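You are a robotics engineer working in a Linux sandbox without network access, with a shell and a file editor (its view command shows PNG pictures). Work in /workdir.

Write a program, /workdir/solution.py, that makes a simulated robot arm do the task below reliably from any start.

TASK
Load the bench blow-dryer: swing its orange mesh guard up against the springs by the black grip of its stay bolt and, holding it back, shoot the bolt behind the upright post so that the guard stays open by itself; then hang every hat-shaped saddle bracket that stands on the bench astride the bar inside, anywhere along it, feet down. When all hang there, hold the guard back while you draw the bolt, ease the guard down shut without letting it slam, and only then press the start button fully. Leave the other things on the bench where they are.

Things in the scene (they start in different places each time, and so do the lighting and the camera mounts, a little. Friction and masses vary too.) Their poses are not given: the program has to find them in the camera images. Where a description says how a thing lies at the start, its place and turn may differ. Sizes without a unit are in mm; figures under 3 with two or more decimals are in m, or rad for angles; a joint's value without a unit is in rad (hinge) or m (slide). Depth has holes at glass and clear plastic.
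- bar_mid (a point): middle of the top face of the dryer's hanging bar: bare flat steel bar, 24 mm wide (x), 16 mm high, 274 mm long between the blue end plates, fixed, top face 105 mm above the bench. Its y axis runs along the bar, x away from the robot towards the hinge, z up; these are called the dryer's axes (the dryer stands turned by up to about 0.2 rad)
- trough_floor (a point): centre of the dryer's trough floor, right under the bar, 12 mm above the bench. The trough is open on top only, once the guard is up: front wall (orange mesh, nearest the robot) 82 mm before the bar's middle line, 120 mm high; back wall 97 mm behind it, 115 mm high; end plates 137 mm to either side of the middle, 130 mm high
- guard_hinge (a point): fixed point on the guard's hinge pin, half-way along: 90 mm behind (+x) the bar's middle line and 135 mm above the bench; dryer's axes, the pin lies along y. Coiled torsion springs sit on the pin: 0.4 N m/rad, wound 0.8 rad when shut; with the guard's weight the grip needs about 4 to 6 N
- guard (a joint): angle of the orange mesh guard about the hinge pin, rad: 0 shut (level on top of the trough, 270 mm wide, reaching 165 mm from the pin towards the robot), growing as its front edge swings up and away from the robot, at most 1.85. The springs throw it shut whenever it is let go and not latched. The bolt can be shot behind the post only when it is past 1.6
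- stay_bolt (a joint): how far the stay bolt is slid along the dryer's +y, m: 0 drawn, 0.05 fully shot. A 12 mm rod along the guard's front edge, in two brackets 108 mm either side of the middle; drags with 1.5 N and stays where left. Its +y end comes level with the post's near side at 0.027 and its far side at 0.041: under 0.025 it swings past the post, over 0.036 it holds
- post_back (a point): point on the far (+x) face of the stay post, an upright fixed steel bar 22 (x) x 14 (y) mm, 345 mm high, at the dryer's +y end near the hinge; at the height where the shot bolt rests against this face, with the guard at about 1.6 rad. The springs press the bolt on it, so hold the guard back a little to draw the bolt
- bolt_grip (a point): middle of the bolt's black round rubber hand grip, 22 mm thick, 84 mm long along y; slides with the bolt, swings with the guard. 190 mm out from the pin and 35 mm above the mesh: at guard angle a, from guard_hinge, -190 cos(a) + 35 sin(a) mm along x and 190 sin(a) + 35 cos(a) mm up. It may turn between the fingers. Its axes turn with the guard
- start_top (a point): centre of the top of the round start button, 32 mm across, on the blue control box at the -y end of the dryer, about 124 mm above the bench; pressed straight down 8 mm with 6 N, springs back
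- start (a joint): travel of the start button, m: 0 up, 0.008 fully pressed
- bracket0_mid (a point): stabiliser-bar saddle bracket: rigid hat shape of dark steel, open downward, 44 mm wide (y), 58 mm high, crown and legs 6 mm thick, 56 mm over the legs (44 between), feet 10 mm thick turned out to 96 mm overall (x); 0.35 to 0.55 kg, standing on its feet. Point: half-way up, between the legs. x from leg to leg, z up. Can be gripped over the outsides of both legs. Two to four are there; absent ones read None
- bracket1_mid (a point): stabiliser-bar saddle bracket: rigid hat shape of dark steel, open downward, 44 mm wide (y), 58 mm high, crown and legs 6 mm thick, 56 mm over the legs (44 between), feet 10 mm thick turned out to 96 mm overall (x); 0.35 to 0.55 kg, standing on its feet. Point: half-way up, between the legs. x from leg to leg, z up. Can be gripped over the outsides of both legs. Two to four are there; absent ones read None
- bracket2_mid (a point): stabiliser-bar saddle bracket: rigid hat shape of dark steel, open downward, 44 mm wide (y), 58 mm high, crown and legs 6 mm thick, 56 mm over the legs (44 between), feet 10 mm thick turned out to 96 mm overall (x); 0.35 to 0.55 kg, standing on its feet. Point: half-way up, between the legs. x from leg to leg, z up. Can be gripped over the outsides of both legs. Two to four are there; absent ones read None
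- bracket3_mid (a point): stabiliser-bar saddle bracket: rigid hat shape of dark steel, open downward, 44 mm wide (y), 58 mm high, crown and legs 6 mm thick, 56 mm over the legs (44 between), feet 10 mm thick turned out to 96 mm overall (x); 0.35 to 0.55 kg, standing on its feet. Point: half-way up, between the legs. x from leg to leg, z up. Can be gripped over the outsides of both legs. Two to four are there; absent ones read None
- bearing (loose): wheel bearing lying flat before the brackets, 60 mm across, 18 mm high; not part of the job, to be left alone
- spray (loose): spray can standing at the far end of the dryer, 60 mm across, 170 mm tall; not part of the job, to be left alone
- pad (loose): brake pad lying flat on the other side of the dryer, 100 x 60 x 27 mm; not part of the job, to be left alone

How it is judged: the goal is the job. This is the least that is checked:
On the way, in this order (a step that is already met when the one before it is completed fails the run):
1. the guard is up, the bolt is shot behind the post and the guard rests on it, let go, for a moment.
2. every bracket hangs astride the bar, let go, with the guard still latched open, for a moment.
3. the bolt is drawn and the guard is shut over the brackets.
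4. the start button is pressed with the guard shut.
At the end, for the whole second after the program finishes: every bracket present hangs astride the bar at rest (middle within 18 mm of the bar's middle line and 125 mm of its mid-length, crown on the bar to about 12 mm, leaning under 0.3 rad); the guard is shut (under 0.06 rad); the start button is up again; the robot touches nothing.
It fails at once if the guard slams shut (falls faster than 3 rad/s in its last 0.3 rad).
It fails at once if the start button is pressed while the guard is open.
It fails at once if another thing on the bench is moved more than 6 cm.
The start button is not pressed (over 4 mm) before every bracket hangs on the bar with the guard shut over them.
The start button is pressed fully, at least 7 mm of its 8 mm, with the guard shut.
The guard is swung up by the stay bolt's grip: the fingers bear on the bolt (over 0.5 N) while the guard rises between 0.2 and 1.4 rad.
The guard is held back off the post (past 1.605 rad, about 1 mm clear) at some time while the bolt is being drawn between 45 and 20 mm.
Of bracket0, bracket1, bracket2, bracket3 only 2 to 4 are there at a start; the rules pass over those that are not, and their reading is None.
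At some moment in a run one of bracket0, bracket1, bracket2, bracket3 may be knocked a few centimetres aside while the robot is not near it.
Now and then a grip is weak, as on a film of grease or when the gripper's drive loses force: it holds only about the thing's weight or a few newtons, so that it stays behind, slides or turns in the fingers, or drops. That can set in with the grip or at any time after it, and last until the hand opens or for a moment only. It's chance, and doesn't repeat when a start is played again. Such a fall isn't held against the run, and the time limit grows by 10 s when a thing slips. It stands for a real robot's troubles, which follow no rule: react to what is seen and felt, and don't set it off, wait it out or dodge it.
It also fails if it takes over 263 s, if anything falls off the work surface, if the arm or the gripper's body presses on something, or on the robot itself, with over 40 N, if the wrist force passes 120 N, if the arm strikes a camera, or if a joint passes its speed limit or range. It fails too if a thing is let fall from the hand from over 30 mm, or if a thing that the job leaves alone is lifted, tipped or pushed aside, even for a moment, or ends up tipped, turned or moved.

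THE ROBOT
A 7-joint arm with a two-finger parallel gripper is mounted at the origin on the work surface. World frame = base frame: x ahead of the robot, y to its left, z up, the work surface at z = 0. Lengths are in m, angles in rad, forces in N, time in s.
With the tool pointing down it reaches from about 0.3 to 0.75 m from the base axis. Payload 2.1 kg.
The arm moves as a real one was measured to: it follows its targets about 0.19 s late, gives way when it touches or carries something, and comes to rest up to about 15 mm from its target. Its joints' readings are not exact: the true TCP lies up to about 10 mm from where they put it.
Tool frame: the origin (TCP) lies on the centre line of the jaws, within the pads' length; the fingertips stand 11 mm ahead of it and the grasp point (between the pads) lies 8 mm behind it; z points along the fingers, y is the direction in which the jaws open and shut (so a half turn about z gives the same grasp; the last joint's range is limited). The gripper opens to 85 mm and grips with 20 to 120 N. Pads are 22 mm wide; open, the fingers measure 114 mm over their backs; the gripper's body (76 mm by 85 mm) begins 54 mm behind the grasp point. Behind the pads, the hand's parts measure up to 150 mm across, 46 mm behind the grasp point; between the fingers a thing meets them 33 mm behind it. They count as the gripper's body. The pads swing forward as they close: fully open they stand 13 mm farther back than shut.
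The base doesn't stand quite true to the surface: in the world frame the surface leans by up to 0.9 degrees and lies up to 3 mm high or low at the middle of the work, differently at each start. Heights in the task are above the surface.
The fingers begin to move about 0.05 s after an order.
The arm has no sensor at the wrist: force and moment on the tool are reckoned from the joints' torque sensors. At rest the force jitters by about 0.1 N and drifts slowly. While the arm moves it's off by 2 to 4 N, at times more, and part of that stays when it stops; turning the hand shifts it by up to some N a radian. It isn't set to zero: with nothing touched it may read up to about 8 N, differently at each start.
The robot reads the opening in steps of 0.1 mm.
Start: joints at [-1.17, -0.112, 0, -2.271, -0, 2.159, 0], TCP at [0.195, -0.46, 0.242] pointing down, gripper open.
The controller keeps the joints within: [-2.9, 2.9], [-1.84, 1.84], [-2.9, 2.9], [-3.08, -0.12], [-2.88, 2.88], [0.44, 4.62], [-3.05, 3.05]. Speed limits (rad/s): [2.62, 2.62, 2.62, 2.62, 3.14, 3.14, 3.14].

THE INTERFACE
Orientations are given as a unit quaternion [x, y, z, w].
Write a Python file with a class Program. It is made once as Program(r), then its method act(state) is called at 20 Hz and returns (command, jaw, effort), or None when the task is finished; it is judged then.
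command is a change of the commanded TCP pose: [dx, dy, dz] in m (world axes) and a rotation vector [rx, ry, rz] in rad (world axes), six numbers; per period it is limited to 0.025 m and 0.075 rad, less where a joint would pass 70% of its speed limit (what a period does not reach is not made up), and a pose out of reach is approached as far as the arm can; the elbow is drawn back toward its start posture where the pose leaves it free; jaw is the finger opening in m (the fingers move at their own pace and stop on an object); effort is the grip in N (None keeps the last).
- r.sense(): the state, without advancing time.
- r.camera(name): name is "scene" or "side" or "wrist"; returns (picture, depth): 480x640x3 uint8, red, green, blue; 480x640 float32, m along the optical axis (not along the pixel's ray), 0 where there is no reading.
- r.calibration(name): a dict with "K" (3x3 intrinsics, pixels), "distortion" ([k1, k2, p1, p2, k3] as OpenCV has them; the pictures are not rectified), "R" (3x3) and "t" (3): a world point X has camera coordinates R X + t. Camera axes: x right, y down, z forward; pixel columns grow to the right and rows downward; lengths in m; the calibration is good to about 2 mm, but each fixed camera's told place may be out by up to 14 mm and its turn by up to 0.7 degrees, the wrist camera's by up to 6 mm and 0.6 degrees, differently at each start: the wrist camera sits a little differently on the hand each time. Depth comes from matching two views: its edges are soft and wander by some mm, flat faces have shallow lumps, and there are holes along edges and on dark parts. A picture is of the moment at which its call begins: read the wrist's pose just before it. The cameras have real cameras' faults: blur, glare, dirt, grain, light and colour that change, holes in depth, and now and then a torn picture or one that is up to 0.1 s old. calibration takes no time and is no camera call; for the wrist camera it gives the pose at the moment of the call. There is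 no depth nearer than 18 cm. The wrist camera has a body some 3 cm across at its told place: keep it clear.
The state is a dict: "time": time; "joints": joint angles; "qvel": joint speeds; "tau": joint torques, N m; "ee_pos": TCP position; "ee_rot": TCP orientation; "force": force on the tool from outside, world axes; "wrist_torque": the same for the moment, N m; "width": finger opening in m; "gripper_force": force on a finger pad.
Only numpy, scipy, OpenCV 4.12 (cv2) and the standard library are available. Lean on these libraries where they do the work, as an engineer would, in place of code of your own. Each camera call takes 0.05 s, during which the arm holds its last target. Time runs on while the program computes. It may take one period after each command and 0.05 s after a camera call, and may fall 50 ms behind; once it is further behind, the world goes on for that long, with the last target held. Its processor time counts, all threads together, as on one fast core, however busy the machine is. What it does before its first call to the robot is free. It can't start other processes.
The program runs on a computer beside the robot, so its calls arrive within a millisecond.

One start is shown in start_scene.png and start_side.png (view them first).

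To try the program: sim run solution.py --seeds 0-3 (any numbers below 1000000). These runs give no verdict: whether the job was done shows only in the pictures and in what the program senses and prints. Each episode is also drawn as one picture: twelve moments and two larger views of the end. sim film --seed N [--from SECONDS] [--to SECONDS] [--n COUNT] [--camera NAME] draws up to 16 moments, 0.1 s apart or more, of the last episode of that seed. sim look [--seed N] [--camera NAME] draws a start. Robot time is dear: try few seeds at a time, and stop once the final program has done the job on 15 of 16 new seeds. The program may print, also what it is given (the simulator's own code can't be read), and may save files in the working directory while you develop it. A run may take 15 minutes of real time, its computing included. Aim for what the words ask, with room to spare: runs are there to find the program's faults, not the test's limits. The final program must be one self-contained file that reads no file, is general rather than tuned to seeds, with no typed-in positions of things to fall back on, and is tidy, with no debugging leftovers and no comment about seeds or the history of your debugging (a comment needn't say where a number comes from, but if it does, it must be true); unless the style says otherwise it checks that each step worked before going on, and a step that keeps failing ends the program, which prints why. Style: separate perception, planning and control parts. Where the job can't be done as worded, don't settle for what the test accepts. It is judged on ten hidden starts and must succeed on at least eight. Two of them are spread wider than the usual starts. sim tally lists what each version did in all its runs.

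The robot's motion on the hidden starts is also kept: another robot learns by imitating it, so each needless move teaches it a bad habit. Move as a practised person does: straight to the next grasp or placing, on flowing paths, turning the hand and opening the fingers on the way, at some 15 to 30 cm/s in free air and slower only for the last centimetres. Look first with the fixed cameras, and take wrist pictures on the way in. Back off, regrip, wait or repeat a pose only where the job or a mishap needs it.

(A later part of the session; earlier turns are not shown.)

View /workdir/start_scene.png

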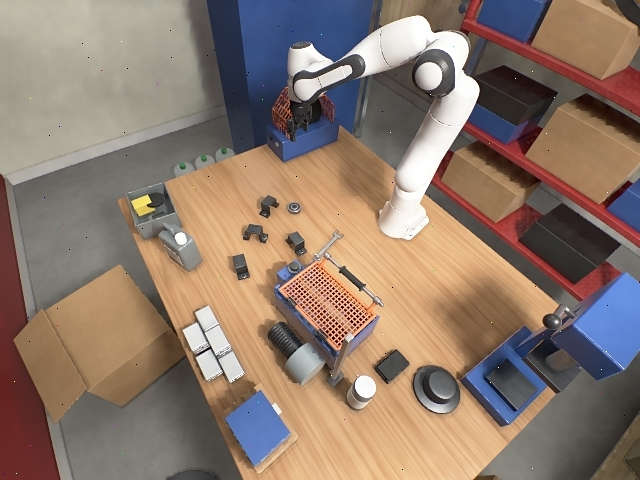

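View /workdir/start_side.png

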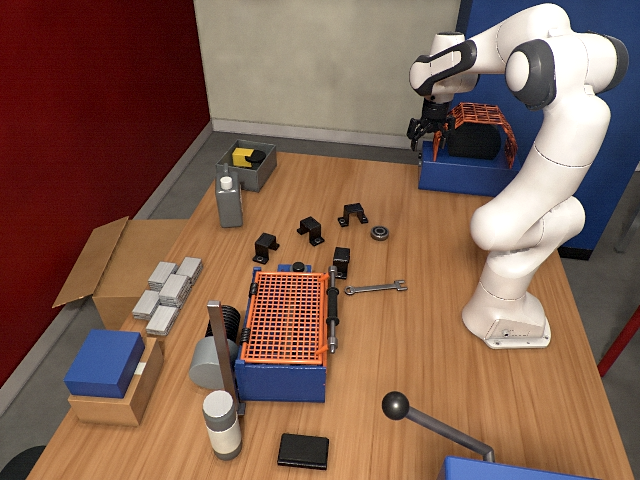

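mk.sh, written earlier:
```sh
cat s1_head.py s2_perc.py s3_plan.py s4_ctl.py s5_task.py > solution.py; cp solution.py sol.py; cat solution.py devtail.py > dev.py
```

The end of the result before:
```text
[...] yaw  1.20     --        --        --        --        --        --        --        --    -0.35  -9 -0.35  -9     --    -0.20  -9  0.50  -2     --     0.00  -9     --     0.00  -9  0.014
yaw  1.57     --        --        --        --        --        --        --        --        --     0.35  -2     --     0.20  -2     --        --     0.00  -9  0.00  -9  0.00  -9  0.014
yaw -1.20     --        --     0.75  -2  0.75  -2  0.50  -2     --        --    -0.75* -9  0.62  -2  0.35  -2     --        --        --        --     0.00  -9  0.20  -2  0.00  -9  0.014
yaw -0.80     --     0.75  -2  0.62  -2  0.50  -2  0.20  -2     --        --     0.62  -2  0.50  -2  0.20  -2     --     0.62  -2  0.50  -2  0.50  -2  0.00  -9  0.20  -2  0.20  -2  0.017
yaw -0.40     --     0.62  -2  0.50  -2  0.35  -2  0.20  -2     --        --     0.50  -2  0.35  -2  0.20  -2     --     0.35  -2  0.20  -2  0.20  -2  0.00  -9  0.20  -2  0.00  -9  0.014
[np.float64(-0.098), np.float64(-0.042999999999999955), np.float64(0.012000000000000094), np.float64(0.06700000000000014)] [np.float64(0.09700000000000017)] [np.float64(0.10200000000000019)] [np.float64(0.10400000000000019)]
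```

```bash
cd /workdir && sh mk.sh && wc -l s*.py && cat s1_head.py s2_perc.py
```

```bash
cd /workdir && cat s3_plan.py
```

```bash
cd /workdir && cat s4_ctl.py; cat devtail.py mk.sh
```

```bash
cd /workdir && head -c 29000 s5_task.py
```

```bash
cd /workdir && tail -c +29001 s5_task.py; sim tally
```

```text
   177 s1_head.py
   577 s2_perc.py
   384 s3_plan.py
   160 s4_ctl.py
   774 s5_task.py
  2072 sol.py
  2072 solution.py
  6216 total
"""Load the bench blow-dryer: latch the guard open, hang the brackets, shut the guard, press start.

Parts: geometry, perception, planning, control, and the task that strings them together.
A hand pose is (x, y, z, roll, pitch, yaw) of the TCP. With all angles zero the hand points down,
its jaws open along x and its camera is on the +y side. Roll turns it about the jaw axis.
"""
from collections import deque
from functools import lru_cache

import cv2
import numpy as np
from scipy import fft
from scipy.spatial import cKDTree
from scipy.spatial.transform import Rotation

cv2.setNumThreads(1)


class Failure(Exception):
    """A step that could not be made to work."""


# ======================================================================================
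# Geometry
# ======================================================================================

HAND_DOWN = np.array([[0., -1, 0], [-1, 0, 0], [0, 0, -1]])
UP = np.array([0., 0, 1])
JAW_OPEN = 0.085
TIP_AHEAD = 0.011                   # shut fingertips ahead of the TCP

# The dryer, in its own axes, from the bench under the middle of the bar.
BAR_TOP, BAR_WIDTH = 0.105, 0.024
HINGE = np.array([0.090, 0, 0.135])
GUARD_SIZE = (0.165, 0.270)
GRIP_OUT, GRIP_ABOVE = 0.190, 0.035
GRIP_RADIUS = np.hypot(GRIP_OUT, GRIP_ABOVE)
BOLT_TRAVEL = 0.050
LATCH_ANGLE = 1.60
BUTTON_TOP, BUTTON_SIZE, BUTTON_TRAVEL = 0.124, 0.032, 0.008
# Boxes are (x0, x1, y0, y1, z0, z1).
CONTROL_BOX = (-0.060, 0.046, -0.212, -0.140, 0, 0.102)
TROUGH = (-0.090, 0.104, -0.146, 0.146, 0, 0.130)
BLOWER = (0.100, 0.215, -0.072, 0.120, 0, 0.110)
POST = (0.100, 0.127, 0.150, 0.175, 0, 0.345)
OPEN_DRYER = np.array([
    CONTROL_BOX, BLOWER, POST,
    (-0.040, 0.016, -0.206, -0.150, 0, 0.124),          # button and collar
    (-0.090, -0.080, -0.146, 0.146, 0, 0.124),          # front wall
    (0.095, 0.104, -0.146, 0.146, 0, 0.135),            # back wall
    (-0.090, 0.104, -0.146, -0.137, 0, 0.130),          # end plates
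    (-0.090, 0.104, 0.137, 0.146, 0, 0.130),
    (-0.090, 0.104, -0.146, 0.146, 0, 0.012),           # floor
    (-0.012, 0.012, -0.137, 0.137, 0.089, 0.105),       # bar
    (0.084, 0.102, -0.140, 0.140, 0.125, 0.307),        # latched guard
    (0.095, 0.145, -0.122, 0.180, 0.295, 0.340)])       # its bolt

# A bracket, in its own axes, from the bench under its middle.
BRACKET_HEIGHT = 0.058
CROWN_SIZE = (0.056, 0.044)
BRACKET = np.array([
    (-0.028, 0.028, -0.022, 0.022, 0.052, 0.058),
    (-0.028, -0.022, -0.022, 0.022, 0, 0.058), (0.022, 0.028, -0.022, 0.022, 0, 0.058),
    (-0.048, -0.022, -0.022, 0.022, 0, 0.010), (0.022, 0.048, -0.022, 0.022, 0, 0.010)])
HUNG_FEET = BAR_TOP - 0.052         # height of a hung bracket's feet


def unit(v):
    return v / max(np.linalg.norm(v), 1e-9)


def smoothstep(u):
    u = np.clip(u, 0, 1)
    return u * u * (3 - 2 * u)


def wrap_half(angle):
    """The same line's direction within a quarter turn of zero."""
    return (angle + np.pi / 2) % np.pi - np.pi / 2


def turn_z(angle):
    c, s = np.cos(angle), np.sin(angle)
    return np.array([[c, -s, 0], [s, c, 0], [0, 0, 1]])


def hand_rotation(pose):
    return Rotation.from_euler('xyz', pose[..., 3:]).as_matrix() @ HAND_DOWN


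def hand_pose(position, rotation):
    roll, pitch, yaw = Rotation.from_matrix(rotation @ HAND_DOWN.T).as_euler('xyz')
    return np.r_[position, roll, pitch, yaw + 2 * np.pi * (yaw < -2.3)]


def moved(pose, offset):
    return pose + np.r_[offset, 0, 0, 0]


def backed_off(pose, distance):
    """The pose drawn back along the fingers."""
    return moved(pose, -distance * hand_rotation(pose)[:, 2])


def box_distance(points, boxes):
    """Signed distance from points (..., 3) to the nearest of some boxes."""
    boxes = np.atleast_2d(boxes)
    low, high = boxes[:, 0::2], boxes[:, 1::2]
    d = np.abs(points[..., None, :] - (low + high) / 2) - (high - low) / 2
    return (np.sqrt((np.maximum(d, 0) ** 2).sum(-1)) + np.minimum(d.max(-1), 0)).min(-1)


def over_box(points, box, margin=0.0):
    x, y = points[..., 0], points[..., 1]
    return (x > box[0] - margin) & (x < box[1] + margin) & (y > box[2] - margin) & (y < box[3] + margin)


def box_corners(box):
    return np.array([(x, y, z) for x in box[0:2] for y in box[2:4] for z in box[4:6]])


class Frame:
    """Place and axes of a thing in the world."""

    def __init__(self, origin, axes):
        self.origin, self.axes = np.array(origin, float), axes

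    @classmethod
    def standing(cls, origin, yaw):
        return cls(origin, turn_z(yaw))

    @property
    def yaw(self):
        return np.arctan2(self.axes[1, 0], self.axes[0, 0])

    def world(self, local):
        return self.origin + np.asarray(local) @ self.axes.T

    def local(self, world):
        return (np.asarray(world) - self.origin) @ self.axes

    def carry(self, frame):
        """A frame given in this one, in the world."""
        return Frame(self.world(frame.origin), self.axes @ frame.axes)


@lru_cache(maxsize=None)
def bracket_surface():
    """Points 3 mm apart on a bracket's surface, and their normals."""
    points, normals = [], []
    for box in BRACKET:
        low, high = box[0::2], box[1::2]
        for normal in np.vstack([np.eye(3), -np.eye(3)]):
            lines = [np.linspace(a + 0.001, b - 0.001, int((b - a) / 0.003) + 1) if n == 0 else [b if n > 0 else a]
                     for a, b, n in zip(low, high, normal)]
            face = np.stack(np.meshgrid(*lines), -1).reshape(-1, 3)
            face = face[box_distance(face + 0.001 * normal, BRACKET) > 0.0005]
            points.append(face)
            normals.append(np.tile(normal, (len(face), 1)))
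    return np.vstack(points), np.vstack(normals)


def grip_centre(angle, slide=0.0):
    c, s = np.cos(angle), np.sin(angle)
    return HINGE + [-GRIP_OUT * c + GRIP_ABOVE * s, slide, GRIP_OUT * s + GRIP_ABOVE * c]


def grip_tangent(angle):
    """The way the grip moves as the guard opens, in the dryer's axes."""
    return unit(grip_centre(angle + 0.01) - grip_centre(angle - 0.01))


def on_dryer(dryer, points, margin):
    local = dryer.local(points)
    return np.any([over_box(local, box, margin) for box in (TROUGH, CONTROL_BOX, BLOWER, POST)], 0)


# ======================================================================================
# Perception
# ======================================================================================

CELL = 0.002
FFT_SHAPE = (80, 80)
MOST_LEAN = 0.18                    # of a bracket that hangs properly


class Camera:
    """One camera, with its table of pixel rays and a correction to its told place."""

    def __init__(self, robot, name, stride):
        self.robot, self.name, self.stride = robot, name, stride
        told = robot.calibration(name)
        self.K, self.distortion = told['K'], told['distortion']
        v, u = np.mgrid[0:480:stride, 0:640:stride]
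        self.rays = self.pixel_rays(np.stack([u, v], -1)).reshape(*u.shape, 3)
        self.shift = np.zeros(3)                        # in camera axes

    def pixel_rays(self, pixels):
        flat = cv2.undistortPoints(np.float32(pixels).reshape(-1, 1, 2), self.K, self.distortion)[:, 0]
        return np.c_[flat, np.ones(len(flat), np.float32)]

    def take(self):
        state, told = self.robot.sense(), self.robot.calibration(self.name)
        picture, depth = self.robot.camera(self.name)
        return View(self, Frame(told['R'].T @ (self.shift - told['t']), told['R'].T), picture, depth, state)

    def calibrate_on_fingers(self):
        """Correct the wrist camera's place from the open fingertips, which show as holes in depth."""
        view = self.take()
        state = view.state
        holes = cv2.morphologyEx(np.uint8(view.depth == 0), cv2.MORPH_OPEN, np.ones((5, 5), np.uint8))
        labels = cv2.connectedComponents(holes)[1]
        hand_mask = (labels == labels[-1, 320]) & (holes > 0)
        pixels = []
        for first, last in ((60, 260), (300, 560)):
            rows = np.flatnonzero(hand_mask[:-3, first:last].any(1))
            if not len(rows) or not hand_mask[rows[0] + 2, first:last].any():
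                return False
            pixels.append((first + np.flatnonzero(hand_mask[rows[0] + 2, first:last])[-1], rows[0]))
        # Each hole ends on its right at a fingertip corner: one finger's inside, the other's outside.
        half = state['width'] / 2
        hand = Frame(state['ee_pos'], Rotation.from_quat(state['ee_rot']).as_matrix())
        corners = view.frame.local(hand.world([(-0.011, half, -0.003), (-0.011, -half - 0.0078, -0.003)]))
        across = [np.eye(3) - np.outer(unit(ray), unit(ray)) for ray in self.pixel_rays(pixels)]
        shift = np.linalg.solve(sum(across), sum(a @ c for a, c in zip(across, corners)))
        if np.abs(shift).max() > 0.012:
            return False
        self.shift = self.shift + shift
        return True


class View:
    """A picture and its depth as world points, with their heights above the bench."""

    def __init__(self, camera, frame, picture, depth, state):
        self.camera, self.frame, self.picture, self.depth, self.state = camera, frame, picture, depth, state
        coarse = depth[::camera.stride, ::camera.stride]
        self.valid = (coarse > 0) & (coarse < 2.0)
        self.points = frame.world(camera.rays[self.valid] * coarse[self.valid, None])
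        self.bench = 0.0
        self.height = self.points[:, 2]

    def find_bench(self, expected, dryer=None):
        """The bench's plane, z = plane . (x, y, 1), near an expected one. None if too little of it shows."""
        pts = self.points[::13]
        keep = (pts[:, 0] > 0.1) & (pts[:, 0] < 0.85) & (np.abs(pts[:, 1]) < 0.6)
        if dryer is not None:
            keep &= ~on_dryer(dryer, pts, 0.02)
        rows = np.c_[pts[keep, :2], np.ones(keep.sum())]
        error = pts[keep, 2] - rows @ expected
        change = np.zeros(3)
        for tolerance in (0.04, 0.02, 0.01, 0.006, 0.004):
            near = np.abs(error - rows @ change) < tolerance
            if near.sum() < 150:
                return None
            change = np.linalg.solve(rows[near].T @ rows[near] + np.diag([0.05, 0.05, 0]),
                                     rows[near].T @ error[near])
        return expected + change

    def level(self, plane, pivot):
        """Turn the view about a point so that the bench is level: most of its seeming tilt is the camera's."""
        normal = unit(np.r_[-plane[:2], 1])
        turn = Rotation.from_rotvec(np.cross(normal, UP)).as_matrix()
        self.frame = Frame(pivot + turn @ (self.frame.origin - pivot), turn @ self.frame.axes)
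        self.points = (self.points - pivot) @ turn.T + pivot
        self.bench = plane @ np.r_[pivot[:2], 1]
        self.height = self.points[:, 2] - self.bench

    def drift(self, point):
        """The correction (x, y, z, yaw) to a thing seen from the wrist, per second of the picture's age."""
        twist = point_jacobian(link_frames(self.state['joints'][None]), TOOL_LENGTH)[1][0] @ self.state['qvel']
        return -np.r_[twist[:3] + twist[5] * np.cross(UP, point - self.state['ee_pos']), twist[5]]

    def crossings(self, chosen, height):
        """The (x, y) at which some points' rays cross a height above the bench."""
        eye = self.frame.origin
        share = (eye[2] - self.bench - height) / (eye[2] - self.points[chosen, 2:])
        return eye[:2] + (self.points[chosen, :2] - eye[:2]) * share

    def colours(self, chosen):
        return np.float32(self.picture[::self.camera.stride, ::self.camera.stride][self.valid][chosen])

    def sees_past(self, world):
        """Which world points the camera sees through, so that nothing can be there."""
        u, v = np.rint(self.pixels(world)).astype(int).T
        inside = (u >= 0) & (u < 640) & (v >= 0) & (v < 480)
        return inside & (self.depth[v.clip(0, 479), u.clip(0, 639)] > self.frame.local(world)[:, 2] + 0.012)

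    def pixels(self, world):
        local = self.frame.local(world).reshape(-1, 1, 3)
        return cv2.projectPoints(local, np.zeros(3), np.zeros(3), self.camera.K, self.camera.distortion)[0][:, 0]

    def solid(self):
        """Which points lie on surfaces, not on the smear across a depth edge."""
        span = cv2.morphologyEx(self.depth, cv2.MORPH_GRADIENT, np.ones((3, 3), np.uint8))
        return span[::self.camera.stride, ::self.camera.stride][self.valid] < 0.02


def rasterise(xy, values, centre, half, cell):
    """Top-down grid [ix, iy] of mean values, 2 half + 1 cells wide, zero where there is no point."""
    size = 2 * half + 1
    index = np.rint((xy - centre) / cell).astype(int) + half
    inside = ((index >= 0) & (index < size)).all(1)
    flat = index[inside] @ [size, 1]
    total = np.bincount(flat, np.broadcast_to(values, len(xy))[inside], size * size)
    return np.float32(total / np.maximum(np.bincount(flat, minlength=size * size), 1)).reshape(size, size)


def clusters(xy, cell):
    """Index arrays of the groups of touching points."""
    if not len(xy):
        return []
    index = np.int32((xy - xy.min(0)) / cell)
    grid = np.zeros(index.max(0) + 1, np.uint8)
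    grid[tuple(index.T)] = 1
    count, labels = cv2.connectedComponents(grid)
    label = labels[tuple(index.T)]
    return [np.flatnonzero(label == k) for k in range(1, count)]


def face_kernel(size, yaw, cell):
    """Soft-edged top-down mask of a rectangle (two sizes) or a disc (one)."""
    half = int(np.linalg.norm(size) / 2 / cell) + 2
    x, y = np.mgrid[-half:half + 1, -half:half + 1] * cell
    if len(size) == 1:
        inside = size[0] / 2 - np.hypot(x, y)
    else:
        c, s = np.cos(yaw), np.sin(yaw)
        inside = np.minimum(size[0] / 2 - np.abs(c * x + s * y), size[1] / 2 - np.abs(c * y - s * x))
    return np.float32(np.clip(inside / cell + 0.5, 0, 1))


@lru_cache(maxsize=None)
def face_bank(size):
    """Yaws, spectra of the face's masks at those yaws, and its area in cells."""
    yaws = np.arange(36) * np.pi / 36 if len(size) == 2 else np.zeros(1)
    masks = np.zeros((len(yaws), *FFT_SHAPE), np.float32)
    for mask, yaw in zip(masks, yaws):
        kernel = face_kernel(size, yaw, CELL)
        mask[:len(kernel), :len(kernel)] = kernel
    return yaws, fft.rfft2(np.roll(masks, -(len(kernel) // 2), (1, 2))), kernel.sum()


def fit_face(view, guess, size):
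    """Fit a level rectangle or disc near a point, even when it is partly hidden.

    Rays that end in the face's plane vote for it and rays that pass through vote against.
    Returns (centre, yaw), or None if the face is not there or the view does not pin it down.
    """
    half = 30
    near = np.flatnonzero(np.abs(view.points[:, :2] - guess[:2]).max(1) < 0.16)
    offset = view.points[near] - guess
    core = near[(np.hypot(offset[:, 0], offset[:, 1]) < 0.4 * min(size)) & (np.abs(offset[:, 2]) < 0.008)]
< truncated lines 362-473 >
...abs(pts[:, 0]) < 0.04) & (np.abs(pts[:, 1]) < 0.12) & (np.abs(pts[:, 2] - BAR_TOP) < 0.012)
    for along in taken:
        keep &= np.abs(pts[:, 1] - along) > 0.04
    pts = pts[keep]
    if len(pts) < 150:
        return None
    level = np.median(pts[:, 2])
    left, right = np.percentile(pts[np.abs(pts[:, 2] - level) < 0.003, 0], [3, 97])
    if abs(right - left - BAR_WIDTH) > 0.005:
        return None
    return np.array([(left + right) / 2, 0, level - BAR_TOP])


def bar_cover(view, dryer):
    """Places along the bar, and for each whether it is seen under a crown (1), bare (-1) or not at all (0)."""
    along = np.arange(-32, 33) * 0.004
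    pts = dryer.local(view.points)
    pts = pts[(np.abs(pts[:, 0]) < 0.05) & (np.abs(pts[:, 1]) < 0.13) & (np.abs(pts[:, 2] - BAR_TOP - 0.005) < 0.016)]
    strips = rasterise(pts[:, :2], 1.0, np.zeros(2), 32, 0.004)
    across = strips.sum(0) * 0.004
    middle = strips[30:35].sum(0) >= 4
    crown = middle & (across > 0.043) & (across < 0.078)
    beside = np.c_[np.zeros(len(along)), along, np.full(len(along), BAR_TOP + 0.006)]
    open_side = np.any([view.sees_past(dryer.world(beside + [x, 0, 0])) for x in (-0.019, 0.019)], 0)
    return along, crown.astype(int) - (middle & (across < 0.034) & open_side)


def bar_as_expected(view, dryer, hung):
    """Whether a view, at some age, shows level brackets at the given places and none elsewhere."""
    along, cover = bar_cover(view, dryer)
    drift = view.drift(view.frame.origin)[:3] @ dryer.axes[:, 1]
    for age in Landmark.AGES:
        distance = np.abs(along[:, None] + age * drift - np.r_[hung, np.inf]).min(1)
        wrong = (cover > 0) & (distance > 0.028) | (cover < 0) & (distance < 0.016)
        if wrong[np.abs(along) < 0.11].sum() < 2:
            return all(hung_lean(view, dryer, place - age * drift) < MOST_LEAN for place in hung)
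    return False


def hung_lean(view, dryer, place):
    """How far the bracket at a place on the bar leans across it; 0 if it does not show."""
    pts = dryer.local(view.points[np.abs(view.height - BAR_TOP - 0.01) < 0.03])
    pts = pts[(np.abs(pts[:, 0]) < 0.016) & (np.abs(pts[:, 1] - place) < 0.01)]
    if len(pts) < 40 or np.ptp(pts[:, 0]) < 0.028:
        return 0.0
    slopes = (np.polyfit(pts[side, 0], pts[side, 2], 1)[0] for side in (pts[:, 0] < 0.003, pts[:, 0] > -0.003))
    return np.arctan(min(map(abs, slopes)))


def hung_brackets(view, dryer):
    """Places along the bar of the brackets seen hanging on it."""
    along, cover = bar_cover(view, dryer)
    covered, width = np.flatnonzero(cover > 0), CROWN_SIZE[1]
    places = []
    for run in np.split(covered, np.flatnonzero(np.diff(covered) > 2) + 1):
        if len(run) < 4:
            continue
        first, last = along[run[0]] - 0.001, along[run[-1]] + 0.001
        count = max(1, round((last - first) / width))
        ends_before, ends_after = (cover[max(run[0] - 3, 0):run[0]] < 0).any(), (cover[run[-1]:run[-1] + 4] < 0).any()
        if ends_before and ends_after or abs(last - first - count * width) < 0.007:
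            places += [first + (last - first) * (k + 0.5) / count for k in range(count)]
        elif ends_before or ends_after:
            places += [first + width * (k + 0.5) if ends_before else last - width * (k + 0.5) for k in range(count)]
    return places


def bracket_spots(view, dryer):
    """Where a fixed camera shows small dark things of a bracket's height, on their side of the dryer."""
    chosen = np.flatnonzero((view.height > 0.025) & (view.height < 0.25) & in_reach(view.points))
    chosen = chosen[(dryer.local(view.points[chosen])[:, 1] < -0.06) & ~on_dryer(dryer, view.points[chosen], 0.012)]
    xy, height, red = view.points[chosen, :2], view.height[chosen], view.colours(chosen)[:, 0]
    bench = np.median(view.colours(np.flatnonzero(np.abs(view.height) < 0.005)[::20])[:, 0])
    spots = []
    for group in clusters(xy, 0.006):
        peak = np.percentile(height[group], 95)
        top = group[height[group] > peak - 0.012]
        if (len(group) >= 30 and 0.036 < peak < 0.08 and np.ptp(xy[top], axis=0).max() < 0.11
                and np.median(red[top]) < 0.62 * bench):
            spots.append(np.median(xy[top], 0))
    return spots


def brackets_from_afar(views, dryer):
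    """Rough frames of the standing brackets from the fixed cameras."""
    spots = []
    for view in views:
        spots += [spot for spot in bracket_spots(view, dryer) if all(np.linalg.norm(spot - s) > 0.065 for s in spots)]
    found = []
    yaws = np.arange(18) * np.pi / 18
    for spot in spots:
        scores, places = zip(*(match_outline(view, spot, yaws, dryer) for view in views))
        best = np.sum(scores, 0).argmax()
        weight = np.maximum([s[best] for s in scores], 1e-3) ** 2
        if max(s[best] for s in scores) > 0.25:
            xy = np.average([p[best] for p in places], 0, weight)
            found.append(Frame.standing([*xy, 0], wrap_half(yaws[best])))
    return found


def match_outline(view, spot, yaws, dryer):
    """For each yaw, how well a bracket's outline covers the dark pixels near a spot, and where."""
    half, slack = 44, 9
    base = np.r_[spot, view.bench]
    middle = np.rint(view.pixels(base + 0.03 * UP)[0]).astype(int)
    red = cv2.getRectSubPix(np.ascontiguousarray(view.picture[..., 0]), (2 * half + 1,) * 2, middle.tolist())
    dark = np.float32(np.clip((0.55 - red / max(np.percentile(red, 70), 1)) * 8, -1, 1))
    for box in (TROUGH, CONTROL_BOX, BLOWER):
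        hull = cv2.convexHull(np.int32(view.pixels(dryer.world(box_corners(box)) + base[2] * UP) - middle + half))
        cv2.fillConvexPoly(dark, hull, 0)
    steps = view.pixels(base + np.diag([0.01, 0.01, 0]))
    per_pixel = np.linalg.inv((steps[:2] - steps[2]).T / 0.01)
    corners = np.vstack([box_corners(box) for box in BRACKET])
    scores, places, areas = [], [], []
    for yaw in yaws:
        mask = np.zeros((2 * (half - slack) + 1,) * 2, np.uint8)
        for box in (view.pixels(base + corners @ turn_z(yaw).T) - middle + half - slack).reshape(-1, 8, 2):
            cv2.fillConvexPoly(mask, cv2.convexHull(np.int32(box * 16)), 1, shift=4)
        _, score, _, where = cv2.minMaxLoc(cv2.matchTemplate(dark, np.float32(mask), cv2.TM_CCORR))
        scores.append(score)
        areas.append(mask.sum())
        places.append(spot + per_pixel @ (np.array(where) - slack))
    return np.array(scores) / np.mean(areas), np.array(places)


def in_reach(points):
    radius = np.hypot(points[..., 0], points[..., 1])
    return (radius > 0.24) & (radius < 0.82) & (points[..., 0] > 0.15)


def find_brackets(view, dryer):
    """Frames of the brackets that a wrist view shows standing on the bench."""
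    pts = view.points[np.abs(view.height - BRACKET_HEIGHT) < 0.005]
    pts = pts[in_reach(pts) & ~on_dryer(dryer, pts, 0.0)]
    raised = view.points[(view.height > 0.02) & (view.height < 0.07)]
    found = []
    for group in clusters(pts[:, :2], 0.005):
        if len(group) < 120 or np.ptp(pts[group, :2], axis=0).max() > 0.11:
            continue
        face = fit_face(view, np.median(pts[group], 0), CROWN_SIZE)
        if face is None:
            continue
        frame = Frame.standing(face[0] - BRACKET_HEIGHT * UP, face[1])
        around = frame.local(raised)
        around = around[over_box(around, (-0.05, 0.05, -0.034, 0.034))]
        if np.mean(box_distance(around, BRACKET) > 0.008) < 0.15:
            found.append(frame)
    return found


def loose_points(view, dryer, brackets):
    """Points above the bench that belong neither to the open dryer nor to known brackets."""
    pts = view.points[(view.height > 0.008) & (view.height < 0.22) & view.solid()]
    pts = pts[box_distance(dryer.local(pts), OPEN_DRYER) > 0.005]
    for bracket in brackets:
        pts = pts[box_distance(bracket.local(pts), BRACKET) > 0.009]
    return pts


class BenchMap:
    """Which squares of the bench the wrist camera last saw bare."""
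    CENTRE, HALF, SQUARE = np.array([0.5, 0.0]), 60, 0.012

    def __init__(self):
        self.bare = np.zeros((2 * self.HALF + 1,) * 2, bool)

    def add(self, view):
        low = np.flatnonzero(view.height[::5] < 0.15) * 5
        seen = rasterise(view.points[low, :2], np.where(np.abs(view.height[low]) < 0.004, 1.0, -2.0),
                         self.CENTRE, self.HALF, self.SQUARE)
        self.bare[seen != 0] = seen[seen != 0] > 0

    def spots(self, around):
        """Points around a place with room for a bracket."""
        room = cv2.blur(np.float32(self.bare), (11, 11))
        ring = [around + radius * turn_z(angle)[:, 0] for radius in (0.1, 0.15, 0.2) for angle in np.arange(8) * np.pi / 4]
        return [spot for spot in ring if in_reach(spot)
                and room[tuple(np.int32((spot[:2] - self.CENTRE) / self.SQUARE + 0.5 + self.HALF).clip(0, 2 * self.HALF))] > 0.97]


def find_fallen_bracket(view, loose):
    """Frame of a bracket lying in any way among some loose points, or None."""
    loose = loose[in_reach(loose)]
    best = (0.62, None)
    for group in clusters(loose[:, :2], 0.008):
        pts = loose[group]
        tall = pts[:, 2].max() - view.bench > 0.035
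        if tall and len(pts) > 200 and 0.04 < np.ptp(pts[:, :2], axis=0).max() < 0.17:
            best = max(best, fit_bracket(view, pts), key=lambda entry: entry[0])
    return best[1]


def fit_bracket(view, cloud):
    """Register the bracket's shape to a cloud from many starting turns. Returns (score, frame)."""
    model, model_normals = bracket_surface()
    pts = cloud[np.linspace(0, len(cloud) - 1, 140).astype(int)]
    patches = cloud[cKDTree(cloud).query(pts, 20)[1]]
    normals = np.linalg.svd(patches - patches.mean(1, keepdims=True))[2][:, 2]
    sight = unit(view.frame.origin - pts.mean(0))
    normals *= np.sign(normals @ sight)[:, None]
    tree = cKDTree(np.c_[model, 0.012 * model_normals])
    square = Rotation.create_group('O').as_matrix()
    square = square[square[:, :, 0].sum(1) > 0]         # a half turn about its z leaves a bracket the same
    axes = np.concatenate([turn_z(yaw) @ square for yaw in (0, np.pi / 6, np.pi / 3)]
                          + [Rotation.create_group('I').as_matrix()])
    facing = np.maximum(model_normals @ (sight @ axes).T, 0).T
    origins = pts.mean(0) - np.einsum('sij,sj->si', axes, facing @ model / facing.sum(1, keepdims=True))
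    for step, scale in enumerate(np.geomspace(0.015, 0.003, 14)):
        local = (pts - origins[:, None]) @ axes
        distance, nearest = tree.query(np.concatenate([local, 0.012 * normals @ axes], 2))
        weight = 1 / (1 + (distance / (2 * scale)) ** 2) ** 2
        offset, normal = local - model[nearest], model_normals[nearest]
        # Distances along the surface's normal count fully; those along the surface hold the outline.
        matrix, vector = 1e-4 * np.eye(6), 0
        for direction, share in [(normal, 1.0)] + [(np.broadcast_to(axis, local.shape), 0.2) for axis in np.eye(3)]:
            rows = np.concatenate([direction, np.cross(local, direction)], 2)
            weighted = (rows * (share * weight)[..., None]).transpose(0, 2, 1)
            matrix = matrix + weighted @ rows
            vector = vector + weighted @ (offset * direction).sum(2, keepdims=True)
        change = np.linalg.solve(matrix, vector)[..., 0]
        origins = origins + np.einsum('sij,sj->si', axes, change[:, :3])
        axes = axes @ Rotation.from_rotvec(change[:, 3:]).as_matrix()
        if step == 5:
            keep = np.argsort(-weight.sum(1))[:30]
            origins, axes = origins[keep], axes[keep]
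    fits = []
    for frame in map(Frame, origins, axes):
        body = frame.world(model[::4])
        explained = np.mean(np.abs(box_distance(frame.local(pts), BRACKET)) < 0.003)
        sunk = np.mean(body[:, 2] < view.bench - 0.004)
        fits.append((explained - 3 * view.sees_past(body).mean() - 3 * sunk, frame))
    return max(fits, key=lambda entry: entry[0])


def find_clutter(views, dryer):
    """Points on the things, other than the dryer, that are taller than a bracket."""
    pts = np.vstack([(view.points - view.bench * UP)[(view.height > 0.075) & (view.height < 0.21) & view.solid()]
                     for view in views])
    pts = pts[(np.hypot(pts[:, 0], pts[:, 1]) > 0.24) & (np.abs(pts[:, :2]).max(1) < 1.0)]
    cells, counts = np.unique(np.rint(pts[~on_dryer(dryer, pts, 0.05)] / 0.015), axis=0, return_counts=True)
    return cells[counts > 2] * 0.015


class Landmark:
    """A thing's place from successive wrist pictures.

    A picture may be a frame or two old, which shifts what it shows by the hand's motion. The place
    is the one that best explains the last sightings at some ages; it is confirmed when little doubt is left.
    """
    AGES, CHANCES = np.array([0, 0.04, 0.072]), np.array([0.5, 0.28, 0.22])
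    SCALE = np.array([1, 1, 0.7, 0.06])                 # weights of x, y, z and yaw in a distance

    def __init__(self, frame=None):
        self.frame = frame
        self.sightings = []
        self.confirmed_at = -np.inf

    def add(self, frame, drift, time, level=None):
        """Note a sighting. The level, if given, is about where the thing's z is known to be."""
        self.sightings.append((time, np.r_[frame.origin, frame.yaw] + self.AGES[:, None] * drift))
        times, places = map(np.array, zip(*self.sightings[-6:]))
        places[..., 3] = frame.yaw + wrap_half(places[..., 3] - frame.yaw)
        recent = times > time - 1.0
        guesses = places[-1]
        apart = np.linalg.norm((guesses[:, None, None] - places[:-1]) * self.SCALE, axis=-1)
        spread = np.minimum(0.003 + 0.002 * (time - times[:-1, None]), 0.006)
        fits = self.CHANCES * np.exp(-0.5 * (apart / spread) ** 2)
        belief = self.CHANCES * (fits.sum(2) + np.where(recent[:-1], 0.005, 0.2)).prod(1)
        if level is not None:
            belief *= np.exp(-0.5 * ((guesses[:, 2] - level) / 0.006) ** 2) + 0.02
        belief /= belief.sum()
        place = belief @ guesses
        doubt = np.sqrt(belief @ (((guesses - place) * self.SCALE)[:, [0, 1, 3]] ** 2).sum(1))
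        supported = (fits[belief.argmax()].sum(1) > 0.04).any()
        if supported and doubt < 0.005:
            self.confirmed_at = time
        if self.confirmed_at == time or self.confirmed_at < 0:
            self.frame = Frame.standing(place[:3], place[3])

    def fixed_place(self):
        """For a thing that cannot move: the point that best explains all its sightings; None without two that agree."""
        if len(self.sightings) < 2:
            return None
        places = np.array([place for _, place in self.sightings])[..., :3]
        guesses = places.reshape(-1, 3)
        fits = self.CHANCES * np.exp(-0.5 * (np.linalg.norm(guesses[:, None, None] - places, axis=-1) / 0.003) ** 2)
        best = fits[np.log(fits.sum(2) + 0.01).sum(1).argmax()]
        return np.average(guesses, 0, best.ravel()) if (best.sum(1) > 0.04).sum() >= 2 else None
```

```text
# ======================================================================================
# Planning
# ======================================================================================

# Modified Denavit-Hartenberg rows (a, d, alpha) of the arm, and the TCP's distance from the last joint.
LINKS = ((0, 0.333, 0), (0, 0, -np.pi / 2), (0, 0.316, np.pi / 2), (0.0825, 0, np.pi / 2),
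         (-0.0825, 0.384, -np.pi / 2), (0, 0, np.pi / 2), (0.088, 0, np.pi / 2))
TOOL_LENGTH = 0.2694
# Joint ranges that plans keep to: clear of the limits, the stretched elbow and the straight wrist.
EASY_LOW = np.array([-2.6, -1.5, -2.6, -2.88, -2.0, 0.8, -2.85])
EASY_HIGH = np.array([2.6, 1.5, 2.6, -0.9, 2.0, 2.95, 2.85])
# Spheres (x, y, z, radius) that cover the forearm, the wrist and the hand, in their own axes.
FOREARM = np.array([(0, 0.03, 0, 0.054), (0, 0.08, 0, 0.057), (0, 0.085, -0.06, 0.047), (0, 0.075, -0.12, 0.045),
                    (0, 0.06, -0.18, 0.048), (0, 0.01, -0.24, 0.062)])
WRIST = np.array([(0, 0, 0.005, 0.055), (0.045, 0, 0.01, 0.05), (0.088, 0.035, 0, 0.048), (0.088, -0.01, 0, 0.047)])
HAND = np.array([(0, 0, -0.19, 0.047), (0.042, 0.042, -0.185, 0.032), (0, 0, -0.135, 0.043), (0, 0, -0.098, 0.043),
                 (-0.067, 0, -0.131, 0.022), (-0.026, 0, -0.072, 0.014), (0.026, 0, -0.072, 0.014)]
                + [(0, side * y, z, r) for side in (-1, 1) for y, z, r in
                   ((0.056, -0.056, 0.019), (0.050, -0.078, 0.021), (0.026, -0.07, 0.026), (0.050, -0.033, 0.013),
                    (0.046, -0.012, 0.011))])

FAST, STEADY, SLOW, FEELING = 0.28, 0.18, 0.09, 0.05     # m/s
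ACCELERATION = 0.8
TURN_LEVER = 0.22                   # metres of travel that a radian of turning counts as
GRASP_HEIGHT = 0.029                # TCP above the feet of a bracket in the hand
CARRY_HEIGHT = 0.200                # TCP above the bench; clears the dryer even if the bracket has slid
LOOK_HEIGHT = 0.115                 # TCP above the bench; any lower and a crown is too near for depth
HOLD_BACK_ANGLE = 1.71
LEAST_GAP = 0.009                   # between the arm and anything, at a grasp
GRIP_DEPTH = 0.014                  # the bolt's grip behind the TCP


def link_frames(q):
    """Frames (n, 7, 4, 4) of the links, for n sets of joint angles."""
    frames, chain = np.empty((len(q), 7, 4, 4)), np.eye(4)
    for i, (a, d, alpha) in enumerate(LINKS):
        c, s, ca, sa = np.cos(q[:, i]), np.sin(q[:, i]), np.cos(alpha), np.sin(alpha)
        step = np.zeros((len(q), 4, 4))
        step[:, 0, 0], step[:, 1, 0], step[:, 2, 0] = c, s * ca, s * sa
        step[:, 0, 1], step[:, 1, 1], step[:, 2, 1] = -s, c * ca, c * sa
        step[:, :, 2], step[:, :, 3] = (0, -sa, ca, 0), (a, -sa * d, ca * d, 1)
        frames[:, i] = chain = chain @ step
    return frames


def point_jacobian(frames, ahead):
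    """A point on the last joint's axis, and its Jacobian."""
    axes, origins = frames[:, :, :3, 2], frames[:, :, :3, 3]
    point = origins[:, 6] + ahead * axes[:, 6]
    return point, np.concatenate([np.cross(axes, point[:, None] - origins), axes], 2).transpose(0, 2, 1)


def solve_joints(poses):
    """Link frames for hand poses with the elbow upright, and whether each is in easy reach."""
    heading = np.arctan2(poses[:, 1], poses[:, 0])
    q = np.tile([0, 0.2, 0, -2.1, 0, 2.3, 0], (len(poses), 1))
    q[:, 0], q[:, 6] = heading, heading + np.pi / 2 - poses[:, 5]
    wanted = hand_rotation(poses)
    for _ in range(8):
        frames = link_frames(q)
        tcp, jacobian = point_jacobian(frames, TOOL_LENGTH)
        jacobian[:, :, 2] = 0
        turn = Rotation.from_matrix(wanted @ frames[:, 6, :3, :3].transpose(0, 2, 1)).as_rotvec()
        error = np.hstack([poses[:, :3] - tcp, turn])
        normal = jacobian @ jacobian.transpose(0, 2, 1) + 1e-4 * np.eye(6)
        step = (jacobian.transpose(0, 2, 1) @ np.linalg.solve(normal, error[..., None]))[..., 0]
        q = q + step / np.maximum(1, np.abs(step).max(1, keepdims=True) / 0.6)
    return frames, (np.abs(error).max(1) < 0.003) & ((q > EASY_LOW) & (q < EASY_HIGH)).all(1)


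class Obstacles:
    """The open dryer, the tall clutter and the standing brackets."""

    def __init__(self, dryer, clutter, brackets):
        self.dryer, self.clutter, self.brackets = dryer, clutter, brackets

    def gap(self, points):
        gap = box_distance(self.dryer.local(points), OPEN_DRYER)
        gap = np.minimum(gap, self.clutter.query(points, distance_upper_bound=0.12)[0] - 0.004)
        for bracket in self.brackets:
            gap = np.minimum(gap, box_distance(bracket.local(points), BRACKET))
        return gap

    def clearance(self, poses, loaded=False):
        """Least gap between the arm and the obstacles at each hand pose; low where it is out of reach."""
        frames, reachable = solve_joints(poses)
        centres, radii = [], []
        for link, spheres, ahead in ((4, FOREARM, 0), (5, WRIST, 0), (6, HAND, TOOL_LENGTH)):
            local = spheres[:, :3] + ahead * UP
            centres.append(local @ frames[:, link, :3, :3].transpose(0, 2, 1) + frames[:, link, None, :3, 3])
            radii.append(spheres[:, 3])
        if loaded:
            for side in (-0.028, 0.028):
                centres.append((poses[:, :3] + side * frames[:, 6, :3, 1] - 0.018 * UP)[:, None])
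                radii.append([0.029])
        centres = np.concatenate(centres, 1)
        gap = np.minimum(self.gap(centres), centres[..., 2] - self.dryer.origin[2] + 0.015)
        return (gap - np.concatenate(radii)).min(1) - 0.1 * ~reachable


def pose_length(change):
    return np.hypot(np.linalg.norm(change[..., :3], axis=-1), TURN_LEVER * np.linalg.norm(change[..., 3:], axis=-1))


def round_corners(start, legs):
    """Dense poses along legs of (pose, speed, corner radius), with the speed allowed at each."""
    points, speeds, radii = [start], [legs[0][1]], [0.0]
    for pose, speed, radius in legs:
        if pose_length(pose - points[-1]) > 1e-4:
            points.append(pose)
            speeds.append(speed)
            radii.append(radius)
    if len(points) == 1:
        return np.array([start, legs[-1][0]]), np.array([SLOW, SLOW])
    points = np.array(points)
    lengths = pose_length(np.diff(points, axis=0))
    radii = np.r_[radii[:-1], 0]
    room = np.minimum(1, lengths / np.maximum(radii[:-1] + radii[1:], 1e-9))
    radii[1:-1] *= np.minimum(room[:-1], room[1:])
    poses, limits = [start[None]], [speeds[:1]]
    for i in range(1, len(points)):
        entry = points[i] + (points[i - 1] - points[i]) * radii[i] / lengths[i - 1]
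        count = int(pose_length(entry - poses[-1][-1]) / 0.003) + 2
        poses.append(np.linspace(poses[-1][-1], entry, count + 1)[1:])
        limits.append(np.full(count, speeds[i]))
        if radii[i] > 0:
            leave = points[i] + (points[i + 1] - points[i]) * radii[i] / lengths[i]
            u = np.linspace(0, 1, int(radii[i] / 0.002) + 6)[1:, None]
            poses.append((1 - u) ** 2 * entry + 2 * u * (1 - u) * points[i] + u ** 2 * leave)
            limits.append(speeds[i] + (speeds[i + 1] - speeds[i]) * u[:, 0])
    return np.vstack(poses), np.concatenate(limits)


class Trajectory:
    """Dense poses, timed to keep within their speed limits and a gentle acceleration."""

    def __init__(self, poses, limits, start_speed=0.0):
        keep = np.r_[True, pose_length(np.diff(poses, axis=0)) > 1e-6]
        keep[-1] |= keep.sum() == 1
        self.poses, speed = poses[keep], np.array(limits[keep], float)
        change = np.diff(self.poses, axis=0)
        steps = np.maximum(pose_length(change), 1e-6)
        bend = np.linalg.norm(np.diff(change[:, :3] / steps[:, None], axis=0), axis=1) * 2 / (steps[1:] + steps[:-1])
        speed[1:-1] = np.minimum(speed[1:-1], np.sqrt(ACCELERATION / np.maximum(bend, 1e-6)))
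        speed[0], speed[-1] = start_speed, 0
        reach = 2 * ACCELERATION * np.r_[0, np.cumsum(steps)]
        rising = np.minimum.accumulate(speed ** 2 - reach) + reach
        falling = np.minimum.accumulate((speed ** 2 + reach)[::-1])[::-1] - reach
        speed = np.sqrt(np.maximum(np.minimum(rising, falling), 0))
        self.times = np.r_[0, np.cumsum(2 * steps / np.maximum(speed[1:] + speed[:-1], 0.01))]

    def at(self, time):
        return np.array([np.interp(time, self.times, column) for column in self.poses.T])

    def time_near(self, pose):
        return self.times[np.linalg.norm(self.poses[:, :3] - pose[:3], axis=1).argmin()]

    def bend(self, change, now, duration):
        """Blend a change of pose into what is left."""
        duration = max(min(duration, self.times[-1] - now), 1e-3)
        self.poses = self.poses + smoothstep((self.times - now) / duration)[:, None] * change


class GuardSwing:
    """Hand poses that hold the bolt's grip. The hand leans with its fingers towards the hinge as far as
    the arm easily allows, so that the springs bear on a pad instead of pulling the grip out."""

    def __init__(self, dryer):
        self.dryer = dryer
        self.pitch_shut = self.pitch_open = 0.0
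        self.along = 0.0                                # where along the grip the hand holds it
        self.pitch_shut = self._first_reachable(np.arange(-0.5, 0.01, 0.05), [
            self.pose(0), self.pose(0.4), self.look_pose()])
        self.pitch_open = self._first_reachable(np.arange(-0.1, -0.71, -0.05), [
            self.pose(HOLD_BACK_ANGLE + 0.05, BOLT_TRAVEL + 0.01),
            backed_off(self.pose(LATCH_ANGLE, BOLT_TRAVEL), 0.06)])

    @staticmethod
    def _first_reachable(pitches, poses):
        trials = np.tile(poses, (len(pitches), 1, 1))
        trials[:, :, 4] = pitches[:, None]
        good = solve_joints(trials.reshape(-1, 6))[1].reshape(len(pitches), -1).all(1)
        return pitches[good.argmax()] if good.any() else pitches[-1]

    def pose(self, angle, slide=0.0):
        pitch = self.pitch_shut + (self.pitch_open - self.pitch_shut) * smoothstep((angle - 0.4) / 1.2)
        pose = np.r_[self.dryer.world(grip_centre(angle, slide + self.along)), 0, pitch, self.dryer.yaw]
        return backed_off(pose, -GRIP_DEPTH)

    def look_pose(self):
        """Above the shut guard's grip, with the bolt in the wrist camera's depth range."""
        pose = moved(self.pose(0), self.dryer.axes @ [0.06 * self.pitch_shut, -0.01, 0.155])
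        pose[4] *= 0.6
        return pose

    def locate(self, pose):
        """Guard angle and bolt slide that go with a hand pose."""
        x, slide, z = self.dryer.local(backed_off(pose, GRIP_DEPTH)[:3]) - HINGE
        return np.arctan2(z, -x) - np.arctan2(GRIP_ABOVE, GRIP_OUT), slide - self.along

    def taken_at(self, pose, slide):
        """The hand has closed on the grip at a pose, with the bolt slid so far."""
        self.along += self.locate(pose)[1] - slide

    def arc(self, start, angles, speeds, slide):
        """Dense poses from the hand's present pose through guard angles, with the speed allowed at each."""
        fine = np.linspace(angles[0], angles[-1], int(abs(angles[-1] - angles[0]) / 0.025) + 4)
        poses = np.array([self.pose(angle, slide) for angle in fine])
        poses += (start - poses[0]) * (1 - smoothstep(np.abs(fine - fine[0]) / 1.5))[:, None]
        order = np.argsort(angles)
        return poses, np.interp(fine, np.array(angles)[order], np.array(speeds)[order])

    def tangent(self, angle):
        return self.dryer.axes @ grip_tangent(angle)


def holding_pose(feet, roll, yaw):
    """Hand pose that closes over a bracket's legs, given the point between its feet."""
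    depth = 0.012                                       # the hand rolls about the middle of its pads
    return backed_off(np.r_[feet + (GRASP_HEIGHT + depth + 0.011 * abs(roll)) * UP, roll, 0, yaw], -depth)


def at_height(pose, height):
    """The pose drawn back along the fingers, up to a height: less slanted, and never outwards from the base."""
    way, outwards = UP - hand_rotation(pose)[:, 2], unit(pose[:3] * [1, 1, 0])
    way -= max(way @ outwards, 0) * outwards
    return moved(pose, way * (height - pose[2]) / way[2])


def plan_grasp(bracket, slots, obstacles, yaw_now):
    """Choose how to take a bracket and where to hang it: (grasp pose, slot), or None if there is no room.

    The plain grasp from above is best. By the open guard the wrist has to lean away, so the hand rolls,
    and it keeps that roll when it hangs the bracket.
    """
    dryer = obstacles.dryer
    rolls = np.array([0, 0.2, -0.2, 0.35, -0.35, 0.5, -0.5, 0.62, -0.62, 0.75, -0.75])
    hangs = np.array([hang_pose(dryer, slot, roll) for roll in rolls for slot in slots])
    hang_gaps = obstacles.clearance(hangs).reshape(len(rolls), -1)
    hang_costs = np.where(hang_gaps > 0.001, 100 * np.maximum(0.008 - hang_gaps, 0), np.inf) + 0.02 * np.arange(len(slots))
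    options = sorted((0.25 * (abs(yaw - yaw_now) + abs(yaw - dryer.yaw)) + 1.5 * abs(roll) + costs.min(),
                      roll, yaw, slots[costs.argmin()]) for roll, costs in zip(rolls, hang_costs)
                     for yaw in wrap_half(bracket.yaw) + np.pi * np.arange(-1, 2) if -2.1 < yaw < 3.8)
    best = (np.inf, None)
    grasps = np.array([holding_pose(bracket.origin, roll, yaw) for _, roll, yaw, _ in options])
    for (cost, _, _, slot), grasp, gap in zip(options, grasps, obstacles.clearance(grasps)):
        if gap > LEAST_GAP and cost + 70 * max(0.024 - gap, 0) < best[0]:
            way_up = np.array([at_height(grasp, grasp[2] + rise) for rise in (0.04, 0.08, 0.12, 0.16)])
            gap = min(gap, obstacles.clearance(way_up).min())
            cost += 70 * max(0.024 - gap, 0)
            if gap > LEAST_GAP and cost < best[0]:
                best = (cost, (grasp, slot))
    return best[1]


def hang_pose(dryer, slot, roll):
    return holding_pose(dryer.world([0, slot, HUNG_FEET]), roll, dryer.yaw)


def free_slots(hung, count):
    """Places along the bar for so many more brackets, as widely spaced as those that hang allow.

    Wide gaps let a neighbour be knocked along without harm; the widest is kept for the fourth bracket.
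    """
    spacings = ((0.085, 0.098), (0.075, 0.098), (0.063, 0.098), (0.055, 0.098), (0.052, 0.104), (0.050, 0.107),
                (0.048, 0.110), (0.046, 0.112))
    for pitch, end in spacings[0 if len(hung) >= 3 else 1 if count + len(hung) < 4 else 3:]:
        slots = []
        for along in np.arange(-end, end + 0.0005, 0.001):
            if all(abs(along - other) > pitch - 0.0005 for other in hung + slots):
                slots.append(along)
        if len(slots) >= count:
            break
    if not slots:
        raise Failure('no room is left on the bar')
    return slots


def plan_route(start, ways_out, way_in, obstacles, loaded=False):
    """Legs from a pose, by one of some legs out, to the leg in: the shortest of a few ways that is clear.

    The ways are straight, or keep high, or go round the end of the open guard.
    """
    dryer, goal = obstacles.dryer, way_in[0]
    routes = []
    for way_out in ways_out:
        first = way_out[0]
        a, b = dryer.local(first[:3])[:2], dryer.local(goal[:3])[:2]
        leaving = b[1] < a[1]
        outer = b if leaving else a
        ways = [[], [a + 0.4 * (b - a)], [a + 0.6 * (b - a)]]
        for y in (-0.16, -0.22, -0.28):
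            mouth, corner = [-0.025, y], [outer[0], y - 0.02]
            ways += [[mouth], [corner], [mouth, corner] if leaving else [corner, mouth]]
        for way in ways:
            run = np.cumsum(np.linalg.norm(np.diff([a, *way, b], axis=0), axis=1))
            legs = [way_out]
            for xy, share in zip(way, run / max(run[-1], 1e-6)):
                via = first + (goal - first) * (share ** 1.5 if leaving else 1 - (1 - share) ** 1.5)
                via[:3] = *dryer.world([*xy, 0])[:2], max(first[2], goal[2])
                legs.append((via, FAST, 0.1))
            legs.append(way_in)
            routes.append((pose_length(np.diff([start] + [leg[0] for leg in legs], axis=0)).sum(), legs))
    ends = np.array([ways_out[-1][0], goal])
    end_gaps = obstacles.clearance(ends, loaded)
    best = (-np.inf, None)
    for length, legs in sorted(routes, key=lambda route: route[0]):
        poses = round_corners(start, legs)[0]
        poses = poses[::max(1, len(poses) // 18)]
        away = np.linalg.norm(poses[:, None, :2] - ends[:, :2], axis=2)
        between = (away.min(1) > 0.02) & (np.linalg.norm(poses[:, :2] - start[:2], axis=1) > 0.02)
        if not between.any():
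            return legs
        # Next to an end that is itself tight, no more room than there can be asked for.
        needed = np.minimum(0.02, (end_gaps - 0.004 + 0.05 * away[between]).min(1))
        spare = (obstacles.clearance(poses[between], loaded) - needed).min()
        if spare >= 0:
            return legs
        best = max(best, (spare - 0.03 * length, legs), key=lambda entry: entry[0])
    return best[1]


def grasps_of_any_side():
    """Hand frames, in a bracket's axes, that close on it from all round without striking it, and their widths."""
    surface = bracket_surface()[0]
    grasps = []
    for jaw_axis, width, spots in (
            (0, 0.056, [(0, y, z) for z in (0.036, 0.042) for y in (0, -0.009, 0.009)]),
            (1, 0.044, [(s * x, 0, z) for x, z in ((0.024, 0.03), (0.02, 0.046), (0.03, 0.012)) for s in (-1, 1)])):
        half = width / 2
        hand = [(-0.014, 0.014, half + 0.002, half + 0.03, -0.06, 0.01),
                (-0.014, 0.014, -half - 0.03, -half - 0.002, -0.06, 0.01), (-0.04, 0.04, -0.07, 0.07, -0.2, -0.037)]
        y = np.eye(3)[jaw_axis]
        for angle in np.arange(-12, 12) * np.pi / 12:
            z = Rotation.from_rotvec(angle * y).apply(-UP)
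            free = [frame for spot in spots for frame in [Frame(spot + 0.011 * z, np.c_[np.cross(y, z), y, z])]
                    if box_distance(frame.local(surface), hand).min() > 0]
            for frame in free[:1 + 2 * jaw_axis]:
                grasps += [(frame, width), (Frame(frame.origin, frame.axes * [-1, -1, 1]), width)]
    return grasps


def plan_regrasp(bracket, spots, obstacles, now):
    """How to lift a fallen or hemmed-in bracket and stand it on one of some spots, where it is easy to take.

    Returns (grasp, width, release, the bracket's new frame), or None.
    One that is upside down may first be laid on its side.
    """
    def poses_for(frames):
        return np.array([hand_pose(frame.origin, frame.axes) for frame in frames])

    def costs(poses):
        ways = np.array([[pose, backed_off(pose, 0.06), at_height(pose, pose[2] + 0.15)] for pose in poses])
        gaps = obstacles.clearance(ways.reshape(-1, 6)).reshape(len(poses), -1).min(1)
        slant = np.arccos(np.minimum(-hand_rotation(poses)[:, 2, 2], 1))
        return np.where(gaps > -0.002, slant ** 2 + 100 * np.maximum(0.02 - gaps, 0), np.inf)

    options = [(grasp, width) for grasp, width in grasps_of_any_side() if (bracket.axes @ grasp.axes)[2, 2] < -0.45]
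    if not options:
        return None
    picks = poses_for(bracket.carry(grasp) for grasp, _ in options)
    pick_costs = costs(picks) + 0.15 * np.abs(picks[:, 5] - now[5]) + [0.3 * (width < 0.05) for _, width in options]
    rests = [(0.0, Frame([0, 0, 0], np.eye(3)))] + [
        (4.0, Frame([0, 0.029 * side, 0.022], Rotation.from_euler('x', side * np.pi / 2).as_matrix()))
        for side in (-1, 1) if bracket.axes[2, 2] < -0.5]
    places = [Frame.standing(spot, yaw) for spot in spots for yaw in np.arange(12) * np.pi / 6]
    from_above = obstacles.clearance(np.array([holding_pose(p.origin, 0, wrap_half(p.yaw)) for p in places]))
    room = np.array([obstacles.gap(place.world(bracket_surface()[0][::20])).min() for place in places])
    place_costs = 100 * (np.maximum(0.025 - from_above, 0) + np.maximum(0.03 - room, 0)) + np.where(room > 0.008, 0, np.inf)
    places, place_costs = [places[i] for i in np.argsort(place_costs)[:60]], np.sort(place_costs)[:60]
    best = (np.inf, None)
    for k in np.argsort(pick_costs)[:30]:
        grasp, width = options[k]
        for extra, rest in rests:
            held = rest.carry(grasp)
            if pick_costs[k] + extra >= best[0] or held.axes[2, 2] > -0.45:
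                continue
            puts = poses_for(place.carry(held) for place in places)
            total = pick_costs[k] + extra + place_costs + costs(puts) + 2 * pose_length(puts - picks[k])
            if total.min() < best[0]:
                best = (total.min(), (picks[k], width, puts[total.argmin()], places[total.argmin()].carry(rest)))
    return best[1]
```

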